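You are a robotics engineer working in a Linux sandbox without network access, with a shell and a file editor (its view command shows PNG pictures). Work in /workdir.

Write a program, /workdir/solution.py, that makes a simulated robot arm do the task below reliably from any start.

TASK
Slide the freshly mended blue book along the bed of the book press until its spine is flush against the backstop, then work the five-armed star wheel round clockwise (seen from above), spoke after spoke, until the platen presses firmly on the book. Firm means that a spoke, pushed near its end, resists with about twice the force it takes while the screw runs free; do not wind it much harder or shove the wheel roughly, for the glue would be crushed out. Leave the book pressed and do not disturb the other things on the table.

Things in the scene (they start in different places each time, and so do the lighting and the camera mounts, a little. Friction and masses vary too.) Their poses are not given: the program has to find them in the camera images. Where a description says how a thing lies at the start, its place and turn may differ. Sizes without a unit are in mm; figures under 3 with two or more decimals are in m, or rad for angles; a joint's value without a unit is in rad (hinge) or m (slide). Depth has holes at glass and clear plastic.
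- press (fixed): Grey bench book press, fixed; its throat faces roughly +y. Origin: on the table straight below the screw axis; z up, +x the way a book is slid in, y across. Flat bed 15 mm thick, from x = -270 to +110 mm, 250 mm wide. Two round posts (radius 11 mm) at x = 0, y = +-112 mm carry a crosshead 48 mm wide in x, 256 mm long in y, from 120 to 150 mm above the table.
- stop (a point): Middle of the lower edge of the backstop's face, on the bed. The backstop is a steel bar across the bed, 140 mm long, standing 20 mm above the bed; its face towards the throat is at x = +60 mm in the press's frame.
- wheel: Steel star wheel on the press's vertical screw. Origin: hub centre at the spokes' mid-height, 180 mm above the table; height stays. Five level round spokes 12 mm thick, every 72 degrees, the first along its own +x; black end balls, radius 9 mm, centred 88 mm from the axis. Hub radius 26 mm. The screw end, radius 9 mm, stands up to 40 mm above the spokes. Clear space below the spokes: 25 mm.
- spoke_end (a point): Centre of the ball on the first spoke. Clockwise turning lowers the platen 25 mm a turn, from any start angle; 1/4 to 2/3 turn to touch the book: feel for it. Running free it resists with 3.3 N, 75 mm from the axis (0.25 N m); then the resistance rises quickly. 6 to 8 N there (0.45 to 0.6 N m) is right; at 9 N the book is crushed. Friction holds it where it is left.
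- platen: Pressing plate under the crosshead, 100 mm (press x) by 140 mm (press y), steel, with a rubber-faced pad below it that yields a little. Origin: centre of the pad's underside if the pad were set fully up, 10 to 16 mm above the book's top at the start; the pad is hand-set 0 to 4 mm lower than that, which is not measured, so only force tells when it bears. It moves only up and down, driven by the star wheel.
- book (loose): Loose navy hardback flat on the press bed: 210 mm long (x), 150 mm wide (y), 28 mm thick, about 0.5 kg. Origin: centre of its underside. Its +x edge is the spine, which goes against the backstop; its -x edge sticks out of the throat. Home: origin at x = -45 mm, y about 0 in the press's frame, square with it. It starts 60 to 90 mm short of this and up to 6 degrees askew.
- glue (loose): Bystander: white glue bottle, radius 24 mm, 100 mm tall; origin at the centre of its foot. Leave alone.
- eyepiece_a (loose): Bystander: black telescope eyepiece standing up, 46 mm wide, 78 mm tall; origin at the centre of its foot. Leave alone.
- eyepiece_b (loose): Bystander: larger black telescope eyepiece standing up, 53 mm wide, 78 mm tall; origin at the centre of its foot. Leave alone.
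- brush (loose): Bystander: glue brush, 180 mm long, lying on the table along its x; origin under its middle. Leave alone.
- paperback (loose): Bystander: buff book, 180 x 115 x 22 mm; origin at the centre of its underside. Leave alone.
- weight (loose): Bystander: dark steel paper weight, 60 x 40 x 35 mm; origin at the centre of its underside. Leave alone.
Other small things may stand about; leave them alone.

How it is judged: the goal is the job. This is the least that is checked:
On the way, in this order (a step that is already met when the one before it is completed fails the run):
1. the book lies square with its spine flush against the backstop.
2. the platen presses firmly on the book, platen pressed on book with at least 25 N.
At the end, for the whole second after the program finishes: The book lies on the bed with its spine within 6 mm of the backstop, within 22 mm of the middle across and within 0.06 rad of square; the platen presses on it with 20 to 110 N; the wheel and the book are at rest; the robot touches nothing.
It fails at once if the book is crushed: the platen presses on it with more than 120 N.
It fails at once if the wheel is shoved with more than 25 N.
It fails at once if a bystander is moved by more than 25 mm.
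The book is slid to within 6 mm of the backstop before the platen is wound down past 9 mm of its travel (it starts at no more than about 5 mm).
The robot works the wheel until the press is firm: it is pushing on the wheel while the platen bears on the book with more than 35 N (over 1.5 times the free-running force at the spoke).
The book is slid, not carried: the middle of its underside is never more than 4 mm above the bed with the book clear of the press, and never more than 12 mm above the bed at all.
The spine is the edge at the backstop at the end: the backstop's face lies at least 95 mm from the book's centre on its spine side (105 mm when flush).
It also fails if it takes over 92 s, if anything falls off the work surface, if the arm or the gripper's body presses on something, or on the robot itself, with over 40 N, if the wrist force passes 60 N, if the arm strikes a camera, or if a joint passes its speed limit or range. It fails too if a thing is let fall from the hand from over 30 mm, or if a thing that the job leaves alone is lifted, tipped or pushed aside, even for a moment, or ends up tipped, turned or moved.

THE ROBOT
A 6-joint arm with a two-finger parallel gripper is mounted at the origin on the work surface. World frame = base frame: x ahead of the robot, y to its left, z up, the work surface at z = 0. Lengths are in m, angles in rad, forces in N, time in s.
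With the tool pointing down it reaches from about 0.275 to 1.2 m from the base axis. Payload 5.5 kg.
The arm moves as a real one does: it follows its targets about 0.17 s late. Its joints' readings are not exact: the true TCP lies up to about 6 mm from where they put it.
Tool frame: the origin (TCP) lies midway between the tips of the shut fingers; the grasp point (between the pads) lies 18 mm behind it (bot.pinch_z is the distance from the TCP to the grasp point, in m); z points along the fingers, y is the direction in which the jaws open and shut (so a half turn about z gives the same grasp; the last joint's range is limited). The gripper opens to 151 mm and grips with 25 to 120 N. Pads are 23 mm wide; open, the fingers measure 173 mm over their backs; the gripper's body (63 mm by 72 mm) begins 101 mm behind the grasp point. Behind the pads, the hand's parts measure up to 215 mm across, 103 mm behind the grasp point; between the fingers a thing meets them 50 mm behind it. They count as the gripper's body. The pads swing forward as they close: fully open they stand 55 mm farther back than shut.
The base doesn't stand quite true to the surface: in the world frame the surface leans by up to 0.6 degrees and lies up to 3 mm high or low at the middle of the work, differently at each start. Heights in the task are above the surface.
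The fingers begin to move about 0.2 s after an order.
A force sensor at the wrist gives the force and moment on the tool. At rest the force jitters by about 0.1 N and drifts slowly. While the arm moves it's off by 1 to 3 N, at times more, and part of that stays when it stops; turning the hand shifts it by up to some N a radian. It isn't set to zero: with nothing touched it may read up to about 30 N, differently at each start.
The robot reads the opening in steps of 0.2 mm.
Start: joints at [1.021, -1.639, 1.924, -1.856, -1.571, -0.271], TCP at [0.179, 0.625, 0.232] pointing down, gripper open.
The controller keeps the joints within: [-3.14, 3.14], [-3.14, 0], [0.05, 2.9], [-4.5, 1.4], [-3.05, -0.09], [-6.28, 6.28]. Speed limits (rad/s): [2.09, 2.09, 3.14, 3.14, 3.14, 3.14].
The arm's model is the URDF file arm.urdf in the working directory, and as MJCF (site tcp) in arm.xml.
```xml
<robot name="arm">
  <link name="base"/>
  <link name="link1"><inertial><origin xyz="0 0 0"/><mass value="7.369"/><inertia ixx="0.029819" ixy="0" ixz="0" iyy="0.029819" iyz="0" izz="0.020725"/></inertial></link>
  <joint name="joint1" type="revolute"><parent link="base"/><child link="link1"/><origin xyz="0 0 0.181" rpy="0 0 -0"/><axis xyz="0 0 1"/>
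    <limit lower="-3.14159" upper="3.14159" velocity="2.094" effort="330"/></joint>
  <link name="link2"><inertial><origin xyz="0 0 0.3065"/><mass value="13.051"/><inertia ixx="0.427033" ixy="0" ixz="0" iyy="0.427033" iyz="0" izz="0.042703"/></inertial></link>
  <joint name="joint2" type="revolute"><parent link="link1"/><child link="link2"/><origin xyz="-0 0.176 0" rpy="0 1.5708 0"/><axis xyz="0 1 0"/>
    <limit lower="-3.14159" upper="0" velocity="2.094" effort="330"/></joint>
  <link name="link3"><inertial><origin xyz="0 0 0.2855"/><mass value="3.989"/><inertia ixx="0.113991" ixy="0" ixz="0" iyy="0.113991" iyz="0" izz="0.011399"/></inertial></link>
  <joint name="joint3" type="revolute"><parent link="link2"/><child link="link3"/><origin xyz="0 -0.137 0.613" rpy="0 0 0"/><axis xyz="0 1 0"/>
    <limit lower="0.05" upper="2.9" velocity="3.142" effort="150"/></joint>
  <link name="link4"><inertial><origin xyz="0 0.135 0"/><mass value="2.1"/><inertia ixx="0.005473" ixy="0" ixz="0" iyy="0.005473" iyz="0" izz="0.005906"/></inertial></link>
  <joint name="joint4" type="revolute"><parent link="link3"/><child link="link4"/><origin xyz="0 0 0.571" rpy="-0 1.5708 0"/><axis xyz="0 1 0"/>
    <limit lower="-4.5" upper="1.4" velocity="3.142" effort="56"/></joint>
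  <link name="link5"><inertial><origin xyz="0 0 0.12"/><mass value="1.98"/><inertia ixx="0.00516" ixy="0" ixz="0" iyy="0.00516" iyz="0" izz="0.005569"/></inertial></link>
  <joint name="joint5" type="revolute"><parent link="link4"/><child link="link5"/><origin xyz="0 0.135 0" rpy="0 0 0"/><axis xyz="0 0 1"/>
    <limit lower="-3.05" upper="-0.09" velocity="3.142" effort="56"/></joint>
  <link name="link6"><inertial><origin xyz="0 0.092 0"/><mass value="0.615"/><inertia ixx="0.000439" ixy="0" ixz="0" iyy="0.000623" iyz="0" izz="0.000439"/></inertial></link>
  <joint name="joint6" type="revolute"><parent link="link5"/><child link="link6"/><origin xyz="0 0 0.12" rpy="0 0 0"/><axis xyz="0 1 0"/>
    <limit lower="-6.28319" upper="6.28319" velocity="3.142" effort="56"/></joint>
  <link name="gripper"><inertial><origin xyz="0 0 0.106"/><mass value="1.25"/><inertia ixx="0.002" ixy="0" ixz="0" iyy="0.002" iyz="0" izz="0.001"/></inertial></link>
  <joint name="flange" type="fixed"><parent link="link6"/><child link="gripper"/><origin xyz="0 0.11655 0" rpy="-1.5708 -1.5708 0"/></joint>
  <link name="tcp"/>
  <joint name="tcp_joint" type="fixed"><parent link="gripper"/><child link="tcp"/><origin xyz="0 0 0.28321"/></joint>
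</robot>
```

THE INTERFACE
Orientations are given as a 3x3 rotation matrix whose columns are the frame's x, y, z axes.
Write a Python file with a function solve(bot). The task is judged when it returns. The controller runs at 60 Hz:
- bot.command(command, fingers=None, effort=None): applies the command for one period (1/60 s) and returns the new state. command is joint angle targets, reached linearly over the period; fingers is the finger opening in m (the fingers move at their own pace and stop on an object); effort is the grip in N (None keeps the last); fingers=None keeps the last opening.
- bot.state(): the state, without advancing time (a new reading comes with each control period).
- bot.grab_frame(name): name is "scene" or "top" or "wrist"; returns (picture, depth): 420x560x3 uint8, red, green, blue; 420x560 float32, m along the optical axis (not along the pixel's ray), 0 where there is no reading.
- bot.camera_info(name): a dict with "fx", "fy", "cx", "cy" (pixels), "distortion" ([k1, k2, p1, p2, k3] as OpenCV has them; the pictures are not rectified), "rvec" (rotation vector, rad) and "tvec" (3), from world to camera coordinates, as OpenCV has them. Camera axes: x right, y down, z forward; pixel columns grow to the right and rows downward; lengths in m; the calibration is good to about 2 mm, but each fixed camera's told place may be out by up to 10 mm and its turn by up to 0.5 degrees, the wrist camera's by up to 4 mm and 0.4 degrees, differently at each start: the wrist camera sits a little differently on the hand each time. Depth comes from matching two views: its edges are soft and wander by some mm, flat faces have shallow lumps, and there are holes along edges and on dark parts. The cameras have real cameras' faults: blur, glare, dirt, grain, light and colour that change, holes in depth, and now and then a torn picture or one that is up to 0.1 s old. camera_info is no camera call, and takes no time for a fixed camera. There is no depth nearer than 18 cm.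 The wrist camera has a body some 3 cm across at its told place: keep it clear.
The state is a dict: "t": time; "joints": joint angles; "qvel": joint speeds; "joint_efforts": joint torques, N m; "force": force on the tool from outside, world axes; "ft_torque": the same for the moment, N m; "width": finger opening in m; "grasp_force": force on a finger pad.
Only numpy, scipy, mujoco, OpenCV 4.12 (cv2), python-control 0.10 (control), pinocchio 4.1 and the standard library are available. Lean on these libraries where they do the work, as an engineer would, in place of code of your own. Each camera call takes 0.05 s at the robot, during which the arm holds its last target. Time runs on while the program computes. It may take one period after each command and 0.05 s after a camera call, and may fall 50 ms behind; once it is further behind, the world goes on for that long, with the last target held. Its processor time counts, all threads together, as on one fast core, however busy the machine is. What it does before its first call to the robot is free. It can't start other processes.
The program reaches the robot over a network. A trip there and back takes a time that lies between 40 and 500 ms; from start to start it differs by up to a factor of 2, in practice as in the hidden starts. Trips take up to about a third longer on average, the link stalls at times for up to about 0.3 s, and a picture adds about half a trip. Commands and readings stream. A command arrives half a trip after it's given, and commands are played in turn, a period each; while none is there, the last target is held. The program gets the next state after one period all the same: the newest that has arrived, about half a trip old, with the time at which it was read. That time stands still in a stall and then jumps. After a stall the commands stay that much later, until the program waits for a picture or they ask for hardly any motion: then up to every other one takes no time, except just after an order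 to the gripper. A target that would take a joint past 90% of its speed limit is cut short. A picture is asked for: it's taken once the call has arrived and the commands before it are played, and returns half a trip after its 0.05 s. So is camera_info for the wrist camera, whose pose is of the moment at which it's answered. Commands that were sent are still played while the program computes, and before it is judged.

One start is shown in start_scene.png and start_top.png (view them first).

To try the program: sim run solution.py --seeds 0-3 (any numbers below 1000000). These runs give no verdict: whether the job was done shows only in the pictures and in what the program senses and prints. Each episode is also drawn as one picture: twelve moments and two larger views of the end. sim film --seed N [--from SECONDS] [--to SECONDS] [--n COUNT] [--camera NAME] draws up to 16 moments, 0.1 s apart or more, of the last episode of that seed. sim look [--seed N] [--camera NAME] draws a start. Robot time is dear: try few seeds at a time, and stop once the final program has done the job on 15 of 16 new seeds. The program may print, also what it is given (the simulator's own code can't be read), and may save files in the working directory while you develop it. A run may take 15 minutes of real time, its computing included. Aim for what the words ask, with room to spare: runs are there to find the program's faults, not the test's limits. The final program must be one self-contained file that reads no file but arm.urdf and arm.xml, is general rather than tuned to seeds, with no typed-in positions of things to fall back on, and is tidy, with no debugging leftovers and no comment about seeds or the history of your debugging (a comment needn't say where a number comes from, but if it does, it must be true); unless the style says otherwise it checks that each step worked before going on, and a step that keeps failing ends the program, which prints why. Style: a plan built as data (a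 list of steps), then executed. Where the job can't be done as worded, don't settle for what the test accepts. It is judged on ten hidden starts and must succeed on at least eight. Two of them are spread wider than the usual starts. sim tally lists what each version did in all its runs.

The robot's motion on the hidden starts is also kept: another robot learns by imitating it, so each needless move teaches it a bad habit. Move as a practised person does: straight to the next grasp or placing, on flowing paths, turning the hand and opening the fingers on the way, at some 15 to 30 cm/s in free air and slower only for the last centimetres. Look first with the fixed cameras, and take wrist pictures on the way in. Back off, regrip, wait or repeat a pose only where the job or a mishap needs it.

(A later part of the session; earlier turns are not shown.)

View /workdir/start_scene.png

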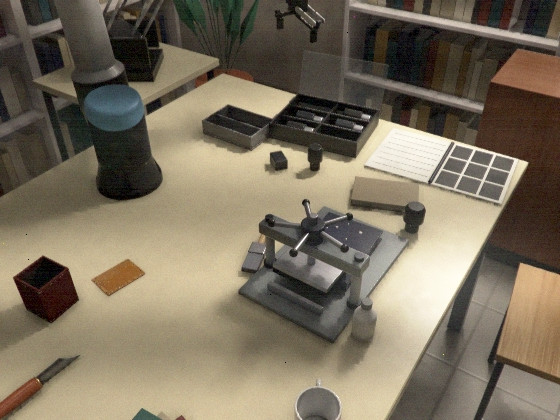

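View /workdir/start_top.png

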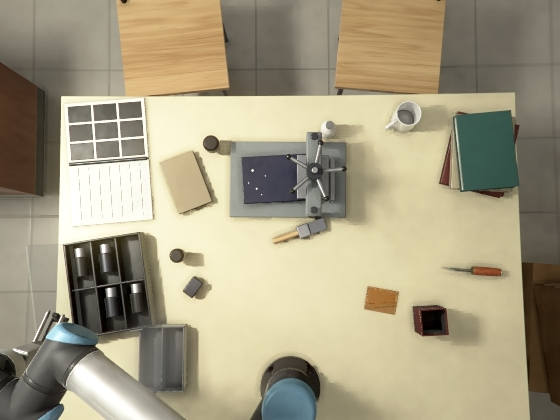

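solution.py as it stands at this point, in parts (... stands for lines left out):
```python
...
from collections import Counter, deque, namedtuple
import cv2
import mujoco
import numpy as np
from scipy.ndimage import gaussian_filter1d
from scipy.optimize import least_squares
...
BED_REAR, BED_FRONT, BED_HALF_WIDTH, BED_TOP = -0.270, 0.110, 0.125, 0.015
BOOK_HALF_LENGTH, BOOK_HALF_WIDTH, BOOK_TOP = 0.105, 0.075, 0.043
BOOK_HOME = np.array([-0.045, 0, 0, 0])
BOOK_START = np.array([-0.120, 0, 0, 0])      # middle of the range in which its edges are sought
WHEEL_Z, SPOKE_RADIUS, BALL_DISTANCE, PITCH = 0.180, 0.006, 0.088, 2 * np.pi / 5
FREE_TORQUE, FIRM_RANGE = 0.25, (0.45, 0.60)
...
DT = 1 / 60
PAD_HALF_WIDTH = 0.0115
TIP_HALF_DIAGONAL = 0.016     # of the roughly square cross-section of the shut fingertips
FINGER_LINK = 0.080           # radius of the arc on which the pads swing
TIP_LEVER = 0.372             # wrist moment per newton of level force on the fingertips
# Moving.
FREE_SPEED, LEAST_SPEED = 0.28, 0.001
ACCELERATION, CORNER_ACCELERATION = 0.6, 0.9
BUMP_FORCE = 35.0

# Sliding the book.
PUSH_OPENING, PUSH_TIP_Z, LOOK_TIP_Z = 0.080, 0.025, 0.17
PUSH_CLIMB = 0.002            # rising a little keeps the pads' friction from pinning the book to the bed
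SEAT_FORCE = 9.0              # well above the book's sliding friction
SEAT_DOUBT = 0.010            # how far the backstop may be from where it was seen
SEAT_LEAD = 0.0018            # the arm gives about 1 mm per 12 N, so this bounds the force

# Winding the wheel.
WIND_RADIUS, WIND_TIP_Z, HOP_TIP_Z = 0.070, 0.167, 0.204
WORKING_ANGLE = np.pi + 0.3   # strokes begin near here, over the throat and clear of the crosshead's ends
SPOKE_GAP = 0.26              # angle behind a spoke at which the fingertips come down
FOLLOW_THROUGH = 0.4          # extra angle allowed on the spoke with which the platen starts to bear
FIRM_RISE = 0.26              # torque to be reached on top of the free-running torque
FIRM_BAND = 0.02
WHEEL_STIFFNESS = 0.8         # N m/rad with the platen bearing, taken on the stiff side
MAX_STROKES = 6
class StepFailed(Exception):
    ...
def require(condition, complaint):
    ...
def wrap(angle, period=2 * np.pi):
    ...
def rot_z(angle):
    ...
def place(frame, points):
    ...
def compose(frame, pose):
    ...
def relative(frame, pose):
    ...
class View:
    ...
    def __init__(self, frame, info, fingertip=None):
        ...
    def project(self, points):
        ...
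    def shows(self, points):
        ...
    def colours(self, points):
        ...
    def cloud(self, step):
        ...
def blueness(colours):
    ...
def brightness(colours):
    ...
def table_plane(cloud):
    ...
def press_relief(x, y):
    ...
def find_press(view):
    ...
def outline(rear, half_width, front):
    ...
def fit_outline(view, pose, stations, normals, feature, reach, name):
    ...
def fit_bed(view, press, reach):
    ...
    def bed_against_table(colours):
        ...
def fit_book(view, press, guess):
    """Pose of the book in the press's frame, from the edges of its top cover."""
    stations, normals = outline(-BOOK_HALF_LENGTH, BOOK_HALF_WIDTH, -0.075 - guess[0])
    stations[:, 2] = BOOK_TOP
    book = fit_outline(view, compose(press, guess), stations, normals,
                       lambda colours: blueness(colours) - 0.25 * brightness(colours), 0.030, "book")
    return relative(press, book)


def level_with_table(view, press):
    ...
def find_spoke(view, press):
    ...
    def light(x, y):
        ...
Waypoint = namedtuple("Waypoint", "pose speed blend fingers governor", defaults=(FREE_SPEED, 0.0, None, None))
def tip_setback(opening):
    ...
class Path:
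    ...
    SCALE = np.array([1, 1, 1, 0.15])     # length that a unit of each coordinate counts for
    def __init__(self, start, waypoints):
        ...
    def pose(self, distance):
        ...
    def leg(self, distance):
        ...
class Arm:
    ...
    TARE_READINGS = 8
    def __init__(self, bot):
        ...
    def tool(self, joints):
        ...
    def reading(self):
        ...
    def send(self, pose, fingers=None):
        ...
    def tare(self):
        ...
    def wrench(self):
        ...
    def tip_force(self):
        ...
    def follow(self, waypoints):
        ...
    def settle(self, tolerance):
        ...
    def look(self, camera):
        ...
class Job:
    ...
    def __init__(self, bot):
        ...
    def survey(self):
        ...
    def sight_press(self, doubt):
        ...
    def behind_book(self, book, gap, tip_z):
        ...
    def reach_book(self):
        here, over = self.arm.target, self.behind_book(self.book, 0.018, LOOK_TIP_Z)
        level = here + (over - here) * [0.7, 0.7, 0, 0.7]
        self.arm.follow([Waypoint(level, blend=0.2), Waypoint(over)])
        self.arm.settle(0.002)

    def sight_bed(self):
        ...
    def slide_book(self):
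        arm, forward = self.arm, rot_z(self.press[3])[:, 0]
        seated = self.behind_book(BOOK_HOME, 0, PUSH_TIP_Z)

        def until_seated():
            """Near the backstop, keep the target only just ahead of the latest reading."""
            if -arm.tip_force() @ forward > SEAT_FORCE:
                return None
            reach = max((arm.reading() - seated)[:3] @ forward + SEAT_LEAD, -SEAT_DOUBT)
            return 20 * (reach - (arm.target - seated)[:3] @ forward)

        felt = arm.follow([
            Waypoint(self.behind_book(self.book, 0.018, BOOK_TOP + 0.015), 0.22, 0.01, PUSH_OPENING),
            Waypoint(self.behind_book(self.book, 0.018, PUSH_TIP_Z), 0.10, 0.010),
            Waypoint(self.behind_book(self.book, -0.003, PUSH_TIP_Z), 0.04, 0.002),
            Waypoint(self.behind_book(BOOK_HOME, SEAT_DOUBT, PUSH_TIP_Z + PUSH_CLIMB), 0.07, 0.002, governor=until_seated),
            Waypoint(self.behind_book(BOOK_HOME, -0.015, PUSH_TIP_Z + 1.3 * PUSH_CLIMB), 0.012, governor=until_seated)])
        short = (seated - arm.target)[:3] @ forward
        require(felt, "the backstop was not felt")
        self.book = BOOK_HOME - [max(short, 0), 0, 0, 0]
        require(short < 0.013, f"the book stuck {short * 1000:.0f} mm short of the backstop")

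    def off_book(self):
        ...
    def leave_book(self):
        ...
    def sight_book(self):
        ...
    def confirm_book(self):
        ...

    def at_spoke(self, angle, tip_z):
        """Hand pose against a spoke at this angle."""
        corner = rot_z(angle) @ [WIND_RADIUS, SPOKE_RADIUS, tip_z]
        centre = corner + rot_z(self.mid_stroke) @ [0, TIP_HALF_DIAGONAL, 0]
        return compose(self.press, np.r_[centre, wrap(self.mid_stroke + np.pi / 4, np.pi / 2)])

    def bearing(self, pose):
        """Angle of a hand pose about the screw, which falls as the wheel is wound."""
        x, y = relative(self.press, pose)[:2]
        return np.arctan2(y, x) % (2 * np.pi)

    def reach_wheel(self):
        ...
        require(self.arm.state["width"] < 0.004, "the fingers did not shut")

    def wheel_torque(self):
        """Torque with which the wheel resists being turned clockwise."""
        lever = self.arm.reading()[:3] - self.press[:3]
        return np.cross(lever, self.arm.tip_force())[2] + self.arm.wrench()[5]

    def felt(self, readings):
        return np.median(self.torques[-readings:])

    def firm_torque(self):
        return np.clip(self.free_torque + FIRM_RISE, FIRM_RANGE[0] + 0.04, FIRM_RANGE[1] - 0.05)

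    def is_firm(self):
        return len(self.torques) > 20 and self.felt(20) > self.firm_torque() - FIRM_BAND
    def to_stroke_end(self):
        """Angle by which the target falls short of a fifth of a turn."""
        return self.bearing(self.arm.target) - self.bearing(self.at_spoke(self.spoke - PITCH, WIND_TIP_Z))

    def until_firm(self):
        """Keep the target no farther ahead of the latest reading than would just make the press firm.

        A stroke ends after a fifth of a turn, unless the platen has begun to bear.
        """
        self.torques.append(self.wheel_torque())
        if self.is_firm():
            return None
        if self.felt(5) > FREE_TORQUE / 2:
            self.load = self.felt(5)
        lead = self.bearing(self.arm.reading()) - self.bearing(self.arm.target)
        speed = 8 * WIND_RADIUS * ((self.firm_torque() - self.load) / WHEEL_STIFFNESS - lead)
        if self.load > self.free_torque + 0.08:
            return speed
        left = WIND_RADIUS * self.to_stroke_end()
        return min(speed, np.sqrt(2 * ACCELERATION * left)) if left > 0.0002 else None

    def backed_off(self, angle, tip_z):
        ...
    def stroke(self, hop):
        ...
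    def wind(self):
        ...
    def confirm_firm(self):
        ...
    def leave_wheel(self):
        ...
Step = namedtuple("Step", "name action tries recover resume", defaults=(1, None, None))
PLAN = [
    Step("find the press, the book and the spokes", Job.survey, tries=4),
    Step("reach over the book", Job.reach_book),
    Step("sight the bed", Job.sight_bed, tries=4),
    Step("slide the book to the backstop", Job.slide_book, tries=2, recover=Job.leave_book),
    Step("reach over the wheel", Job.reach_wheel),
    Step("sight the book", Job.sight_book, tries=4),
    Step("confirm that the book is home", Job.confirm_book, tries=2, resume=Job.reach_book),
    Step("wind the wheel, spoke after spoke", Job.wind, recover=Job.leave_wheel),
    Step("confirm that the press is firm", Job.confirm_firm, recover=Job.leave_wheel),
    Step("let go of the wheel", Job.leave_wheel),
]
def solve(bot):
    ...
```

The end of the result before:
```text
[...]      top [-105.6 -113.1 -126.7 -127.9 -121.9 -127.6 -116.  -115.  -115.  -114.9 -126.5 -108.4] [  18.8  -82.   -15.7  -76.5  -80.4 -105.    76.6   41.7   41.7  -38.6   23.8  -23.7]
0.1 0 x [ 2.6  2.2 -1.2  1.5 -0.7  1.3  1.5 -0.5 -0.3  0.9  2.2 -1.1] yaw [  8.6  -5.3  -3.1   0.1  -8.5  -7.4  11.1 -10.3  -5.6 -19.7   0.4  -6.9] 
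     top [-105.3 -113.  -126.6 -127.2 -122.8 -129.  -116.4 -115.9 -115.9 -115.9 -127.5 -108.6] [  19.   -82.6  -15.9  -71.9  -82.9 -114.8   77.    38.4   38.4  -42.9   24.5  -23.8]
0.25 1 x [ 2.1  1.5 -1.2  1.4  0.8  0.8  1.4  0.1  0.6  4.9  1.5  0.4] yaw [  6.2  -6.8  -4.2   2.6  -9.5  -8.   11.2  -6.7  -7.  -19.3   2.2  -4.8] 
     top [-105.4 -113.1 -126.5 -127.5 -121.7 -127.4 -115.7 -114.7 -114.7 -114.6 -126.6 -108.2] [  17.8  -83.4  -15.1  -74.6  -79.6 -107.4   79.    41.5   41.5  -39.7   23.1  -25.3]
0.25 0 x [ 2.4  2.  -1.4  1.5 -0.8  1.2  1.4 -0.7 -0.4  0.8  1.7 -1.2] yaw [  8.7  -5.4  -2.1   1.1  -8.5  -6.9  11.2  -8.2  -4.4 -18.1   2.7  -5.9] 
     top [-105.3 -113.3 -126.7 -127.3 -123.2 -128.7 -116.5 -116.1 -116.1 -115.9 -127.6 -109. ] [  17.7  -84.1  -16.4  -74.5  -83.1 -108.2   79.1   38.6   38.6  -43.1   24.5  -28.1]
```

```bash
cd /workdir; python3 - <<'E'
s=open('solution.py').read()
def rep(a,b):
    global s
    assert s.count(a)==1,a
    s=s.replace(a,b)
rep("0.25 * brightness","0.1 * brightness")
rep("SEAT_FORCE = 9.0              # well above the book's sliding friction\n","SEAT_FORCE = 9.0              # well above the book's sliding friction\nJAM_FORCE = 15.0              # stops the push before the backstop is near\n")
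rep('''            if -arm.tip_force() @ forward > SEAT_FORCE:
                return None
            reach = max((arm.reading() - seated)[:3] @ forward + SEAT_LEAD, -SEAT_DOUBT)
            return 20 * (reach - (arm.target - seated)[:3] @ forward)
''','''            reading, target = ((pose - seated)[:3] @ forward for pose in (arm.reading(), arm.target))
            if -arm.tip_force() @ forward > (SEAT_FORCE if reading > -2 * SEAT_DOUBT else JAM_FORCE):
                return None
            return 20 * (max(reading + SEAT_LEAD, -SEAT_DOUBT) - target)
''')
a=s.index("        felt = arm.follow(["); b=s.index("        short = (seated")
s=s[:a]+'''        met, near, past = PUSH_TIP_Z + PUSH_CLIMB * np.array([0.25, 1.0, 1.3])
        felt = arm.follow([
            Waypoint(self.behind_book(self.book, BOOK_GAP, BOOK_TOP + 0.015), 0.22, 0.01, PUSH_OPENING),
            Waypoint(self.behind_book(self.book, BOOK_GAP, PUSH_TIP_Z), 0.10, 0.01),
            Waypoint(self.behind_book(self.book, -0.003, met), 0.04, 0.002),
            Waypoint(self.behind_book(BOOK_HOME, SEAT_DOUBT, near), 0.07, 0.002, governor=until_seated),
            Waypoint(self.behind_book(BOOK_HOME, -0.015, past), 0.012, governor=until_seated)])
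'''+s[b:]
rep("self.behind_book(self.book, 0.018, LOOK_TIP_Z)","self.behind_book(self.book, BOOK_GAP, LOOK_TIP_Z)")
rep("PUSH_CLIMB = 0.002 ","BOOK_GAP = 0.018              # distance behind the book at which the fingertips come down\nPUSH_CLIMB = 0.002 ")
s=s.replace("self.bearing(","self.azimuth(").replace("def bearing(","def azimuth(")
rep('''    def felt(self, readings):
''','''    def felt(self, readings):
        """The wheel's torque over the last so many readings."""
''')
open('solution.py','w').write(s)
E
cat solution.py; awk 'length>120' solution.py; python3 -m pyflakes solution.py
```

```bash
cd /workdir; sim run solution.py --seeds 100-107
```

```text
"""Slide the book against the backstop of the press, then wind the star wheel until it is firm.

A pose is an array (x, y, z, yaw). The hand always points down; at the yaw of the press its jaws
open across the bed and its camera is on the throat side. The job is the list PLAN at the end.
"""
from collections import Counter, deque, namedtuple

import cv2
import mujoco
import numpy as np
from scipy.ndimage import gaussian_filter1d
from scipy.optimize import least_squares

cv2.setNumThreads(1)

# The press and the book, in the press's frame (m, rad, N m).
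BED_REAR, BED_FRONT, BED_HALF_WIDTH, BED_TOP = -0.270, 0.110, 0.125, 0.015
BOOK_HALF_LENGTH, BOOK_HALF_WIDTH, BOOK_TOP = 0.105, 0.075, 0.043
BOOK_HOME = np.array([-0.045, 0, 0, 0])
BOOK_START = np.array([-0.120, 0, 0, 0])      # middle of the range in which its edges are sought
WHEEL_Z, SPOKE_RADIUS, BALL_DISTANCE, PITCH = 0.180, 0.006, 0.088, 2 * np.pi / 5
FREE_TORQUE, FIRM_RANGE = 0.25, (0.45, 0.60)

# The hand.
DT = 1 / 60
PAD_HALF_WIDTH = 0.0115
TIP_HALF_DIAGONAL = 0.016     # of the roughly square cross-section of the shut fingertips
FINGER_LINK = 0.080           # radius of the arc on which the pads swing
TIP_LEVER = 0.372             # wrist moment per newton of level force on the fingertips

# Moving.
FREE_SPEED, LEAST_SPEED = 0.28, 0.001
ACCELERATION, CORNER_ACCELERATION = 0.6, 0.9
BUMP_FORCE = 35.0

# Sliding the book.
PUSH_OPENING, PUSH_TIP_Z, LOOK_TIP_Z = 0.080, 0.025, 0.17
BOOK_GAP = 0.018              # distance behind the book at which the fingertips come down
PUSH_CLIMB = 0.002            # rising a little keeps the pads' friction from pinning the book to the bed
SEAT_FORCE = 9.0              # well above the book's sliding friction
JAM_FORCE = 15.0              # stops the push before the backstop is near
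SEAT_DOUBT = 0.010            # how far the backstop may be from where it was seen
SEAT_LEAD = 0.0018            # the arm gives about 1 mm per 12 N, so this bounds the force

# Winding the wheel.
WIND_RADIUS, WIND_TIP_Z, HOP_TIP_Z = 0.070, 0.167, 0.204
WORKING_ANGLE = np.pi + 0.3   # strokes begin near here, over the throat and clear of the crosshead's ends
SPOKE_GAP = 0.26              # angle behind a spoke at which the fingertips come down
FOLLOW_THROUGH = 0.4          # extra angle allowed on the spoke with which the platen starts to bear
FIRM_RISE = 0.26              # torque to be reached on top of the free-running torque
FIRM_BAND = 0.02
WHEEL_STIFFNESS = 0.8         # N m/rad with the platen bearing, taken on the stiff side
MAX_STROKES = 6


class StepFailed(Exception):
    """A step did not have the result it was meant to have."""


def require(condition, complaint):
    if not condition:
        raise StepFailed(complaint)


def wrap(angle, period=2 * np.pi):
    return (angle + period / 2) % period - period / 2


def rot_z(angle):
    c, s = np.cos(angle), np.sin(angle)
    return np.array([[c, -s, 0], [s, c, 0], [0, 0, 1.0]])


def place(frame, points):
    """Points given in a frame, expressed in that frame's parent."""
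    return np.asarray(points) @ rot_z(frame[3]).T + frame[:3]


def compose(frame, pose):
    """A pose given in a frame, expressed in that frame's parent."""
    return np.r_[place(frame, pose[:3]), frame[3] + pose[3]]


def relative(frame, pose):
    """The inverse of compose: a pose as seen from the frame."""
    return np.r_[(pose[:3] - frame[:3]) @ rot_z(frame[3]), pose[3] - frame[3]]


# ---------------------------------------------------------------- seeing

class View:
    """A picture with its depth and calibration. Rows from last_row on are hidden by the hand."""

    def __init__(self, frame, info, fingertip=None):
        self.image, self.depth = frame[0].astype(np.float32), frame[1]
        self.matrix = np.array([[info["fx"], 0, info["cx"]], [0, info["fy"], info["cy"]], [0, 0, 1]])
        self.distortion = np.asarray(info["distortion"], float)
        self.rotation = cv2.Rodrigues(np.asarray(info["rvec"], float))[0]
        self.shift = np.asarray(info["tvec"], float)
        self.eye = -self.shift @ self.rotation
        self.last_row = len(self.depth) if fingertip is None else self.project(fingertip)[1] - 6

    def project(self, points):
        local = points @ self.rotation.T + self.shift
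        ray = local[..., :2] / local[..., 2:]
        r2 = (ray * ray).sum(-1, keepdims=True)
        k1, k2, _, _, k3 = self.distortion
        return ray * (1 + r2 * (k1 + r2 * (k2 + r2 * k3))) * self.matrix.diagonal()[:2] + self.matrix[:2, 2]

    def shows(self, points):
        pixel = self.project(points)
        return ((pixel > 2) & (pixel < [self.depth.shape[1] - 3, self.last_row])).all(-1)

    def colours(self, points):
        pixel = self.project(points).astype(np.float32)
        sampled = cv2.remap(self.image, pixel.reshape(len(pixel), -1, 2), None, cv2.INTER_LINEAR,
                            borderMode=cv2.BORDER_REPLICATE)
        return sampled.reshape(*pixel.shape[:-1], 3) + 4.0

    def cloud(self, step):
        row, column = np.array(np.nonzero(self.depth[:int(self.last_row):step, ::step])) * step
        require(len(row) > 1000, "the picture has no depth")
        pixels = np.c_[column, row].astype(np.float32)[:, None]
        rays = cv2.undistortPoints(pixels, self.matrix, self.distortion)[:, 0]
        return (np.c_[rays, np.ones(len(rays))] * self.depth[row, column, None] - self.shift) @ self.rotation


def blueness(colours):
    """Rises from table to bed and from bed to book, and hardly changes in a shadow."""
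    return np.log(2 * colours[..., 2] / (colours[..., 0] + colours[..., 1]))


def brightness(colours):
    return np.log(colours.mean(-1))


def table_plane(cloud):
    """Coefficients (a, b, c) of the table's surface z = a x + b y + c."""
    points = cloud[np.abs(cloud[:, 2]) < 0.05][::3]
    require(len(points) > 300, "the table is not in view")
    basis = np.c_[points[:, :2], np.ones(len(points))]
    plane = np.array([0, 0, np.median(points[:, 2])])
    for band in (0.020, 0.012, 0.008, 0.006):
        near = np.abs(basis @ plane - points[:, 2]) < band
        plane = np.linalg.lstsq(basis[near], points[near, 2], rcond=None)[0]
    return plane


def press_relief(x, y):
    """Rough height of the press with the book in its throat: bed, book, platen, crosshead, hub."""
    height = np.zeros(x.shape, np.float32)
    height[(x > BED_REAR) & (x < BED_FRONT) & (abs(y) < BED_HALF_WIDTH)] = BED_TOP
    height[(x > -0.225) & (x < 0) & (abs(y) < BOOK_HALF_WIDTH)] = BOOK_TOP
    height[(abs(x) < 0.050) & (abs(y) < 0.070)] = 0.08
    height[(abs(x) < 0.024) & (abs(y) < 0.128)] = 0.15
    height[np.hypot(x, y) < 0.030] = 0.19
    return height


def find_press(view):
    """Rough pose of the press, by matching its relief to a height map of the arm's reach."""
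    cloud = view.cloud(1)
    plane = table_plane(cloud[::3])
    height = cloud[:, 2] - cloud[:, :2] @ plane[:2] - plane[2]
    cell, corner, size, half = 0.008, np.array([0.0, -0.8]), (175, 200), 32
    index = np.floor((cloud[:, :2] - corner) / cell).astype(int)
    keep = ((index >= 0) & (index < size)).all(1) & (height > 0) & (height < 0.25)
    heights = np.zeros(size, np.float32)
    np.maximum.at(heights, tuple(index[keep].T), height[keep].astype(np.float32))
    gx, gy = np.mgrid[-half:half + 1, -half:half + 1] * cell
    matches = []
    for yaw in np.radians(np.arange(-150, -29, 3)):
        c, s = np.cos(yaw), np.sin(yaw)
        scores = cv2.matchTemplate(heights, press_relief(c * gx + s * gy, c * gy - s * gx), cv2.TM_CCOEFF_NORMED)
        _, score, _, (j, i) = cv2.minMaxLoc(scores)
        matches.append((score, i, j, yaw))
    score, i, j, yaw = max(matches)
    require(score > 0.65, f"nothing on the table looks like the press (best match {score:.2f})")
    xy = corner + (np.array([i, j]) + half + 0.5) * cell
    return np.r_[xy, xy @ plane[:2] + plane[2], yaw]


def outline(rear, half_width, front):
    """Stations along the rear edge and the sides of a rectangle, with their outward normals."""
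    across = np.linspace(-half_width + 0.012, half_width - 0.012, 20)
    along = np.linspace(rear + 0.012, front, 16)
    stations = [(rear, y, 0, -1, 0, 0) for y in across]
    stations += [(x, side * half_width, 0, 0, side, 0) for x in along for side in (-1, 1)]
    return np.hsplit(np.array(stations), 2)


def fit_outline(view, pose, stations, normals, feature, reach, name):
    """Shift and turn a pose until its stations lie where the feature drops most steeply outwards.

    A fourth unknown takes up blur, which moves all the edges in or out alike.
    """
    tangents = np.cross([0, 0, 1], normals)
    for span in (reach, 0.010):
        seen = view.shows(place(pose, stations))
        point, normal, tangent = stations[seen], normals[seen], tangents[seen]
        on_rear = normal[:, 0] != 0
        require(min(on_rear.sum(), (~on_rear).sum()) >= 4, f"too little of the {name} is in view")
        offsets = np.arange(-span, span, 0.0005)
        patch = (point[:, None, None] + offsets[:, None, None] * normal[:, None, None]
                 + np.linspace(-0.004, 0.004, 5)[:, None] * tangent[:, None, None])
        profile = feature(view.colours(place(pose, patch)).mean(2))
        found = offsets[gaussian_filter1d(profile, 4, order=1, mode="nearest").argmin(1)]
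        jacobian = np.c_[normal[:, :2], np.cross(point, normal)[:, 2], np.ones(len(point))]
        change = np.zeros(4)
        for loss in ("soft_l1", "cauchy"):
            fit = least_squares(lambda d: jacobian @ d - found, change, lambda d: jacobian.copy(),
                                loss=loss, f_scale=0.001, ftol=1e-4, gtol=None)
            change = fit.x
        pose = compose(pose, np.r_[change[:2], 0, change[2]])
    agrees = np.abs(fit.fun) < 0.003
    require(min(agrees[on_rear].mean(), agrees[~on_rear].mean()) > 0.5, f"the {name}'s edges do not fit its shape")
    return pose


def fit_bed(view, press, reach):
    """Pose of the press, from the silhouette of its bed."""
    stations, normals = outline(BED_REAR, BED_HALF_WIDTH, -0.060)
    eye = relative(press, np.r_[view.eye, 0])[:3]
    faces_away = ((eye - stations) * normals).sum(1) < 0
    stations[:, 2] = BED_TOP * faces_away

    def bed_against_table(colours):
        blue = blueness(colours)
        return np.minimum(blue, np.percentile(blue, 20) + 0.22)     # capped to hide the book's edges

    return fit_outline(view, press, stations, normals, bed_against_table, reach, "bed")


def fit_book(view, press, guess):
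    """Pose of the book in the press's frame, from the edges of its top cover."""
    stations, normals = outline(-BOOK_HALF_LENGTH, BOOK_HALF_WIDTH, -0.075 - guess[0])
    stations[:, 2] = BOOK_TOP
    book = fit_outline(view, compose(press, guess), stations, normals,
                       lambda colours: blueness(colours) - 0.1 * brightness(colours), 0.030, "book")
    return relative(press, book)


def level_with_table(view, press):
    """The pose of the press with its height taken from the depth of the table round the throat."""
    cloud = view.cloud(3)
    throat = place(press, [BED_REAR + 0.08, 0, 0])
    local = (cloud - press[:3]) @ rot_z(press[3])
    off_bed = (local[:, 0] < BED_REAR - 0.03) | (np.abs(local[:, 1]) > BED_HALF_WIDTH + 0.03)
    plane = table_plane(cloud[off_bed & (np.linalg.norm(cloud - throat, axis=1) < 0.30)])
    return np.r_[press[:2], throat[:2] @ plane[:2] + plane[2], press[3]]


def find_spoke(view, press):
    """Angle of a spoke in the press's frame: five bright rods that end in dark balls."""
    angles = np.linspace(0, PITCH, 72, endpoint=False)
    turns = np.array([[rot_z(angle + k * PITCH).T for k in range(5)] for angle in angles])

    def light(x, y):
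        points = np.stack(np.broadcast_arrays(x, y, WHEEL_Z), -1)
        sampled = view.colours(place(press, points.reshape(-1, 3) @ turns))
        return brightness(sampled).reshape(len(angles), 5, *points.shape[:-1])

    radii = np.linspace(0.036, 0.072, 8)[:, None]
    rods = light(radii, np.array([-0.002, 0, 0.002])).mean(-1) - light(radii, np.array([-0.009, 0.009])).mean(-1)
    ring = np.linspace(0, 2 * np.pi, 8, endpoint=False)
    balls = (light(BALL_DISTANCE + 0.015 * np.cos(ring), 0.015 * np.sin(ring))
             - light(BALL_DISTANCE + 0.005 * np.cos(ring), 0.005 * np.sin(ring)))
    score = gaussian_filter1d(rods.mean((1, 2)) + balls.mean((1, 2)), 1.5, mode="wrap")
    best = angles[score.argmax()]
    rival = score[np.abs(wrap(angles - best, PITCH)) > 0.2].max()
    require(score.max() > max(0.2, 1.5 * rival), "the spokes cannot be made out")
    return best


# ---------------------------------------------------------------- moving and feeling

# Speed, fingers and governor apply to the leg that leads to the pose; blend rounds the corner there.
# A governor is called every period and returns a speed limit, or None to stop the move.
Waypoint = namedtuple("Waypoint", "pose speed blend fingers governor", defaults=(FREE_SPEED, 0.0, None, None))


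def tip_setback(opening):
    """How far behind the TCP the fingertips stand at this opening."""
    return FINGER_LINK - np.sqrt(FINGER_LINK ** 2 - (opening / 2) ** 2)


class Path:
    """Straight legs with rounded corners, measured by the distance along them."""
    SCALE = np.array([1, 1, 1, 0.15])     # length that a unit of each coordinate counts for

    def __init__(self, start, waypoints):
        corners = np.array([start] + [waypoint.pose for waypoint in waypoints] + [waypoints[-1].pose])
        legs = np.diff(corners, axis=0)
        lengths = np.linalg.norm(legs * self.SCALE, axis=1) + 1e-9
        t = np.linspace(0, 1, 13)[1:, None]
        poses, owners = [start], [0]
        for i, waypoint in enumerate(waypoints):
            corner = corners[i + 1]
            entry = corner - legs[i] * min(waypoint.blend / lengths[i], 0.5)
            leave = corner + legs[i + 1] * min(waypoint.blend / lengths[i + 1], 0.5)
            poses += [entry, *((1 - t) ** 2 * entry + 2 * t * (1 - t) * corner + t ** 2 * leave)]
            owners += [i] * (len(t) + 1)
        moved = np.r_[True, np.linalg.norm(np.diff(poses, axis=0) * self.SCALE, axis=1) > 1e-7]
        self.poses = np.array(poses)[moved]
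        self.waypoints = [waypoints[i] for i in np.array(owners)[moved]]
        steps = np.diff(self.poses, axis=0) * self.SCALE
        spans = np.linalg.norm(steps, axis=1)
        self.distances = np.r_[0, np.cumsum(spans)]
        self.length = self.distances[-1]

        # The speed at each point, from which every later limit and the final stop can be met.
        turning = np.linalg.norm(np.diff(steps / spans[:, None], axis=0), axis=1) + 1e-9
        cornering = CORNER_ACCELERATION * np.minimum(spans[1:], spans[:-1]) / turning
        leaving = np.array([waypoint.speed for waypoint in self.waypoints[1:]] + [0]) ** 2
        leaving[1:-1] = np.minimum(leaving[1:-1], cornering)
        braking = 2 * ACCELERATION * self.distances
< truncated lines 317-325 >
...istance)
        return self.waypoints[i], min(self.waypoints[i].speed, np.sqrt(max(squared, 0)))


class Arm:
    """Streams hand poses to the robot and keeps the latest readings."""
    TARE_READINGS = 8

    def __init__(self, bot):
        self.bot = bot
        self.model = mujoco.MjModel.from_xml_path("arm.xml")
        self.data = mujoco.MjData(self.model)
        self.state = bot.state()
        self.joints = np.array(self.state["joints"])
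        self.target = self.reading()
        self.trail = deque(maxlen=40)
        self.zero = np.r_[self.state["force"], self.state["ft_torque"]]
        self.wrenches = deque([self.zero], maxlen=5)
        self.at_rest = []

    def tool(self, joints):
        self.data.qpos[:] = joints
        mujoco.mj_kinematics(self.model, self.data)
        return self.data.site_xpos[0].copy(), self.data.site_xmat[0].reshape(3, 3).copy()

    def reading(self):
        """Where the hand was when the latest state was read."""
        position, rotation = self.tool(self.state["joints"])
        return np.r_[position, np.arctan2(-rotation[1, 0], -rotation[0, 0])]

    def send(self, pose, fingers=None):
        wanted = rot_z(pose[3]) @ np.diag([-1.0, 1.0, -1.0])
        jacobian = np.zeros((6, 6))
        for _ in range(2):
            position, rotation = self.tool(self.joints)
            mujoco.mj_comPos(self.model, self.data)
            mujoco.mj_jacSite(self.model, self.data, jacobian[:3], jacobian[3:], 0)
            error = np.r_[pose[:3] - position, cv2.Rodrigues(wanted @ rotation.T)[0].ravel()]
            self.joints = self.joints + np.linalg.solve(jacobian, error)
        self.target = pose
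        self.trail.append(pose)
        self.state = self.bot.command(self.joints, fingers)
        self.wrenches.append(np.r_[self.state["force"], self.state["ft_torque"]])
        if len(self.at_rest) < self.TARE_READINGS:
            self.at_rest.append(self.wrenches[-1])
            self.zero = np.mean(self.at_rest, axis=0)

    def tare(self):
        """Zero the sensor on the next few readings, which come in before the resting arm has set off."""
        self.at_rest = []

    def wrench(self):
        return np.median(self.wrenches, axis=0) - self.zero

    def tip_force(self):
        """Level force on the fingertips, from the wrist's moment, which is much steadier than its force."""
        moment = self.wrench()[3:]
        return np.array([-moment[1], moment[0], 0]) / TIP_LEVER

    def follow(self, waypoints):
        """Move through the waypoints. Returns whether a governor stopped the move."""
        path, distance, speed = Path(self.target, waypoints), 0.0, 0.0
        while distance < path.length:
            waypoint, allowed = path.leg(distance)
            limit = waypoint.governor() if waypoint.governor else allowed
            if limit is None:
                return True
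            speed = max(LEAST_SPEED, min(speed + ACCELERATION * DT, allowed, limit))
            distance = min(distance + speed * DT, path.length)
            self.send(path.pose(distance), waypoint.fingers)
            if np.linalg.norm(self.wrench()[:3]) > BUMP_FORCE:
                for pose in list(self.trail)[::-1]:
                    self.send(pose)
                raise StepFailed("the hand ran into something")
        return False

    def settle(self, tolerance):
        """Hold the target until the arm has caught up with it."""
        for _ in range(120):
            self.send(self.target)
            if np.linalg.norm((self.reading() - self.target)[:3]) < tolerance:
                return
        raise StepFailed("the arm does not reach its target")

    def look(self, camera):
        frame, info = self.bot.grab_frame(camera), self.bot.camera_info(camera)
        fingertip = place(self.target, [-PAD_HALF_WIDTH, 0, tip_setback(self.state["width"])])
        return View(frame, info, fingertip if camera == "wrist" else None)


# ---------------------------------------------------------------- the job

class Job:
    """What is known of the scene, and the steps that act on it."""

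    def __init__(self, bot):
        self.arm = Arm(bot)
        self.press = None           # pose in the world
        self.book = None            # pose in the press's frame
        self.spoke = None           # angle, in the press's frame, of the spoke to be pushed
        self.mid_stroke = None      # spoke angle at which the fingertips' corner meets it head on
        self.torques = []           # felt during the present stroke
        self.free_torque = FREE_TORQUE
        self.load = FREE_TORQUE     # torque that the wheel was last felt to need

    def survey(self):
        view = self.arm.look("top")
        self.press = fit_bed(view, find_press(view), 0.022)
        self.book = fit_book(view, self.press, BOOK_START)
        self.spoke = WORKING_ANGLE + wrap(find_spoke(view, self.press) - WORKING_ANGLE, PITCH)
        self.mid_stroke = self.spoke - (PITCH + FOLLOW_THROUGH / 2) / 2

    def sight_press(self, doubt):
        """Correct the pose of the press from a wrist picture, which is returned."""
        view = self.arm.look("wrist")
        press = fit_bed(view, level_with_table(view, self.press), doubt)
        change = relative(self.press, press)
        require(np.abs(change[:3]).max() < doubt and abs(change[3]) < 0.04,
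                "the bed is not where it was seen before")
        self.press = press
        self.arm.tare()
        return view

    # The book is pushed with the fingers parted, so that two points of contact keep it square.

    def behind_book(self, book, gap, tip_z):
        """Hand pose with the parted fingers square behind the book's rear edge."""
        offset = np.array([-BOOK_HALF_LENGTH - PAD_HALF_WIDTH - gap, 0, tip_z - tip_setback(PUSH_OPENING), 0])
        return compose(self.press, compose(book, offset))

    def reach_book(self):
        here, over = self.arm.target, self.behind_book(self.book, BOOK_GAP, LOOK_TIP_Z)
        level = here + (over - here) * [0.7, 0.7, 0, 0.7]
        self.arm.follow([Waypoint(level, blend=0.2), Waypoint(over)])
        self.arm.settle(0.002)

    def sight_bed(self):
        self.sight_press(0.035)

    def slide_book(self):
        arm, forward = self.arm, rot_z(self.press[3])[:, 0]
        seated = self.behind_book(BOOK_HOME, 0, PUSH_TIP_Z)

        def until_seated():
            """Near the backstop, keep the target only just ahead of the latest reading."""
            reading, target = ((pose - seated)[:3] @ forward for pose in (arm.reading(), arm.target))
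            if -arm.tip_force() @ forward > (SEAT_FORCE if reading > -2 * SEAT_DOUBT else JAM_FORCE):
                return None
            return 20 * (max(reading + SEAT_LEAD, -SEAT_DOUBT) - target)

        met, near, past = PUSH_TIP_Z + PUSH_CLIMB * np.array([0.25, 1.0, 1.3])
        felt = arm.follow([
            Waypoint(self.behind_book(self.book, BOOK_GAP, BOOK_TOP + 0.015), 0.22, 0.01, PUSH_OPENING),
            Waypoint(self.behind_book(self.book, BOOK_GAP, PUSH_TIP_Z), 0.10, 0.01),
            Waypoint(self.behind_book(self.book, -0.003, met), 0.04, 0.002),
            Waypoint(self.behind_book(BOOK_HOME, SEAT_DOUBT, near), 0.07, 0.002, governor=until_seated),
            Waypoint(self.behind_book(BOOK_HOME, -0.015, past), 0.012, governor=until_seated)])
        short = (seated - arm.target)[:3] @ forward
        require(felt, "the backstop was not felt")
        self.book = BOOK_HOME - [max(short, 0), 0, 0, 0]
        require(short < 0.013, f"the book stuck {short * 1000:.0f} mm short of the backstop")

    def off_book(self):
        """Waypoints that draw the fingers back from the book and start them upwards."""
        back = compose(self.arm.target, np.array([-0.012, 0, 0, 0]))
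        return [Waypoint(back, 0.08, 0.006), Waypoint(back + [0, 0, 0.04, 0], blend=0.01)]

    def leave_book(self):
        self.arm.follow(self.off_book())

    def sight_book(self):
        view = self.sight_press(0.012)
        self.book = fit_book(view, self.press, self.book)

    def confirm_book(self):
        short, across, _, skew = BOOK_HOME - self.book
        require(short < 0.005 and abs(across) < 0.020 and abs(skew) < 0.05,
                f"it lies {short * 1000:.0f} mm short, {across * 1000:.0f} mm aside and {skew:.2f} rad askew")

    # Each spoke in turn is pushed through the same fifth of a turn with one corner of the shut fingertips.
    # The hand keeps its yaw throughout, since turning it would shift the zero of the wrist sensor.

    def at_spoke(self, angle, tip_z):
        """Hand pose against a spoke at this angle."""
        corner = rot_z(angle) @ [WIND_RADIUS, SPOKE_RADIUS, tip_z]
        centre = corner + rot_z(self.mid_stroke) @ [0, TIP_HALF_DIAGONAL, 0]
        return compose(self.press, np.r_[centre, wrap(self.mid_stroke + np.pi / 4, np.pi / 2)])

    def azimuth(self, pose):
        """Angle of a hand pose about the screw, which falls as the wheel is wound."""
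        x, y = relative(self.press, pose)[:2]
        return np.arctan2(y, x) % (2 * np.pi)

    def reach_wheel(self):
        route = self.off_book()
        over = self.at_spoke(self.spoke + SPOKE_GAP, HOP_TIP_Z + 0.01)
        risen = compose(route[-1].pose, np.array([0.02, 0, over[2] - route[-1].pose[2], 0]))
        self.arm.follow(route + [Waypoint(risen, blend=0.05, fingers=0.0), Waypoint(over)])
        self.arm.settle(0.002)
        require(self.arm.state["width"] < 0.004, "the fingers did not shut")

    def wheel_torque(self):
        """Torque with which the wheel resists being turned clockwise."""
        lever = self.arm.reading()[:3] - self.press[:3]
        return np.cross(lever, self.arm.tip_force())[2] + self.arm.wrench()[5]

    def felt(self, readings):
        """The wheel's torque over the last so many readings."""
        return np.median(self.torques[-readings:])

    def firm_torque(self):
        return np.clip(self.free_torque + FIRM_RISE, FIRM_RANGE[0] + 0.04, FIRM_RANGE[1] - 0.05)

    def is_firm(self):
        return len(self.torques) > 20 and self.felt(20) > self.firm_torque() - FIRM_BAND

    def to_stroke_end(self):
        """Angle by which the target falls short of a fifth of a turn."""
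        return self.azimuth(self.arm.target) - self.azimuth(self.at_spoke(self.spoke - PITCH, WIND_TIP_Z))

    def until_firm(self):
        """Keep the target no farther ahead of the latest reading than would just make the press firm.

        A stroke ends after a fifth of a turn, unless the platen has begun to bear.
        """
        self.torques.append(self.wheel_torque())
        if self.is_firm():
            return None
        if self.felt(5) > FREE_TORQUE / 2:
            self.load = self.felt(5)
        lead = self.azimuth(self.arm.reading()) - self.azimuth(self.arm.target)
        speed = 8 * WIND_RADIUS * ((self.firm_torque() - self.load) / WHEEL_STIFFNESS - lead)
        if self.load > self.free_torque + 0.08:
            return speed
        left = WIND_RADIUS * self.to_stroke_end()
        return min(speed, np.sqrt(2 * ACCELERATION * left)) if left > 0.0002 else None

    def backed_off(self, angle, tip_z):
        """The present target, swung back about the screw by an angle and set to a height."""
        x, y, _, yaw = relative(self.press, self.arm.target)
        return compose(self.press, np.r_[rot_z(angle) @ [x, y, tip_z], yaw])

    def stroke(self, hop):
        """Come down behind a spoke, hopping back from the last one if asked to, and push it on."""
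        start, farthest = self.spoke + SPOKE_GAP, self.spoke - PITCH - FOLLOW_THROUGH
        route = [Waypoint(self.backed_off(0.15, WIND_TIP_Z), 0.15, 0.01),
                 Waypoint(self.backed_off(0.28, HOP_TIP_Z), 0.20, 0.02),
                 Waypoint(self.at_spoke(start, HOP_TIP_Z), 0.20, 0.018)] if hop else []
        route += [Waypoint(self.at_spoke(start, WIND_TIP_Z), 0.12, 0.008)]
        route += [Waypoint(self.at_spoke(angle, WIND_TIP_Z), 0.08 if i else 0.04, 0.01, governor=self.until_firm)
                  for i, angle in enumerate(np.linspace(self.spoke, farthest, 12))]
        self.torques = []
        self.arm.follow(route)
        require(self.felt(30) > FREE_TORQUE / 2, "the fingers missed the spoke")

    def wind(self):
        for count in range(MAX_STROKES):
            self.stroke(hop=count > 0)
            if self.is_firm():
                return
            if count == 0:
                self.free_torque = np.median([torque for torque in self.torques if torque > FREE_TORQUE / 2])
            self.spoke += self.to_stroke_end()
        raise StepFailed(f"the press is not firm after {MAX_STROKES} spokes")

    def confirm_firm(self):
        self.load = self.felt(8)
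        require(FIRM_RANGE[0] < self.load < FIRM_RANGE[1], f"the wheel resists with {self.load:.2f} N m")

    def leave_wheel(self):
        self.arm.follow([Waypoint(self.backed_off(0.15, WIND_TIP_Z), 0.06, 0.006),
                         Waypoint(self.backed_off(0.15, WIND_TIP_Z + 0.06))])
        self.arm.settle(0.003)
        require(np.linalg.norm(self.arm.tip_force()) < 2, "the fingers still touch something")


# An action raises StepFailed when its check fails. Its recover action then gets the hand clear and,
# while tries remain, the plan resumes at the step whose action is resume (by default the same step).
Step = namedtuple("Step", "name action tries recover resume", defaults=(1, None, None))

PLAN = [
    Step("find the press, the book and the spokes", Job.survey, tries=4),
    Step("reach over the book", Job.reach_book),
    Step("sight the bed", Job.sight_bed, tries=4),
    Step("slide the book to the backstop", Job.slide_book, tries=2, recover=Job.leave_book),
    Step("reach over the wheel", Job.reach_wheel),
    Step("sight the book", Job.sight_book, tries=4),
    Step("confirm that the book is home", Job.confirm_book, tries=2, resume=Job.reach_book),
    Step("wind the wheel, spoke after spoke", Job.wind, recover=Job.leave_wheel),
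    Step("confirm that the press is firm", Job.confirm_firm, recover=Job.leave_wheel),
    Step("let go of the wheel", Job.leave_wheel),
]


def solve(bot):
    job, failures, index = Job(bot), Counter(), 0
    actions = [step.action for step in PLAN]
    while index < len(PLAN):
        step = PLAN[index]
        try:
            step.action(job)
            index += 1
        except StepFailed as failure:
            print(f"Failed to {step.name}: {failure}.")
            failures[index] += 1
            try:
                if step.recover:
                    step.recover(job)
                require(failures[index] < step.tries, "no tries are left")
            except StepFailed as reason:
                print(f"Stopping: {reason}.")
                return
            index = actions.index(step.resume or step.action)
    print(f"Done: the book is home and the wheel resists with {job.load:.2f} N m "
          f"({job.free_torque:.2f} N m running free).")
```

```text
seed 100: ran (20.39 s, 0.13 s of it while the program computed)
  peaks (forces smoothed over 0.04 s; joint_speed as a share of its limit): {'wrist_N': 21.19, 'joint_speed': 0.39}
  printed:
    Done: the book is home and the wheel resists with 0.49 N m (0.25 N m running free).
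seed 101: ran (20.57 s, 0.11 s of it while the program computed)
  peaks (forces smoothed over 0.04 s; joint_speed as a share of its limit): {'wrist_N': 14.42, 'joint_speed': 0.48}
  printed:
    Done: the book is home and the wheel resists with 0.52 N m (0.27 N m running free).
seed 102: ran (21.49 s, 0.07 s of it while the program computed)
  peaks (forces smoothed over 0.04 s; joint_speed as a share of its limit): {'wrist_N': 18.76, 'joint_speed': 0.32}
  printed:
    Done: the book is home and the wheel resists with 0.49 N m (0.20 N m running free).
seed 103: ran (20.27 s, 0.12 s of it while the program computed)
  peaks (forces smoothed over 0.04 s; joint_speed as a share of its limit): {'wrist_N': 21.13, 'joint_speed': 0.35}
  printed:
    Done: the book is home and the wheel resists with 0.48 N m (0.24 N m running free).
seed 104: ran (18.96 s, 0.1 s of it while the program computed)
  peaks (forces smoothed over 0.04 s; joint_speed as a share of its limit): {'wrist_N': 14.2, 'joint_speed': 0.23}
  printed:
    Done: the book is home and the wheel resists with 0.49 N m (0.24 N m running free).
seed 105: ran (22.71 s, 0.1 s of it while the program computed)
  peaks (forces smoothed over 0.04 s; joint_speed as a share of its limit): {'wrist_N': 14.67, 'joint_speed': 0.25}
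  printed:
    Done: the book is home and the wheel resists with 0.47 N m (0.22 N m running free).
seed 106: ran (23.06 s, 0.07 s of it while the program computed)
  peaks (forces smoothed over 0.04 s; joint_speed as a share of its limit): {'wrist_N': 15.93, 'joint_speed': 0.32}
  printed:
    Done: the book is home and the wheel resists with 0.50 N m (0.22 N m running free).
seed 107: ran (20.0 s, 0.1 s of it while the program computed)
  peaks (forces smoothed over 0.04 s; joint_speed as a share of its limit): {'wrist_N': 14.55, 'joint_speed': 0.41}
  printed:
    Done: the book is home and the wheel resists with 0.48 N m (0.22 N m running free).
seed 100 drawn, picture: /workdir/pics/film_26_100.png
seed 101 drawn, picture: /workdir/pics/film_26_101.png
seed 102 drawn, picture: /workdir/pics/film_26_102.png
seed 103 drawn, picture: /workdir/pics/film_26_103.png
seed 104 drawn, picture: /workdir/pics/film_26_104.png
seed 105 drawn, picture: /workdir/pics/film_26_105.png
seed 106 drawn, picture: /workdir/pics/film_26_106.png
seed 107 drawn, picture: /workdir/pics/film_26_107.png
8 run
```

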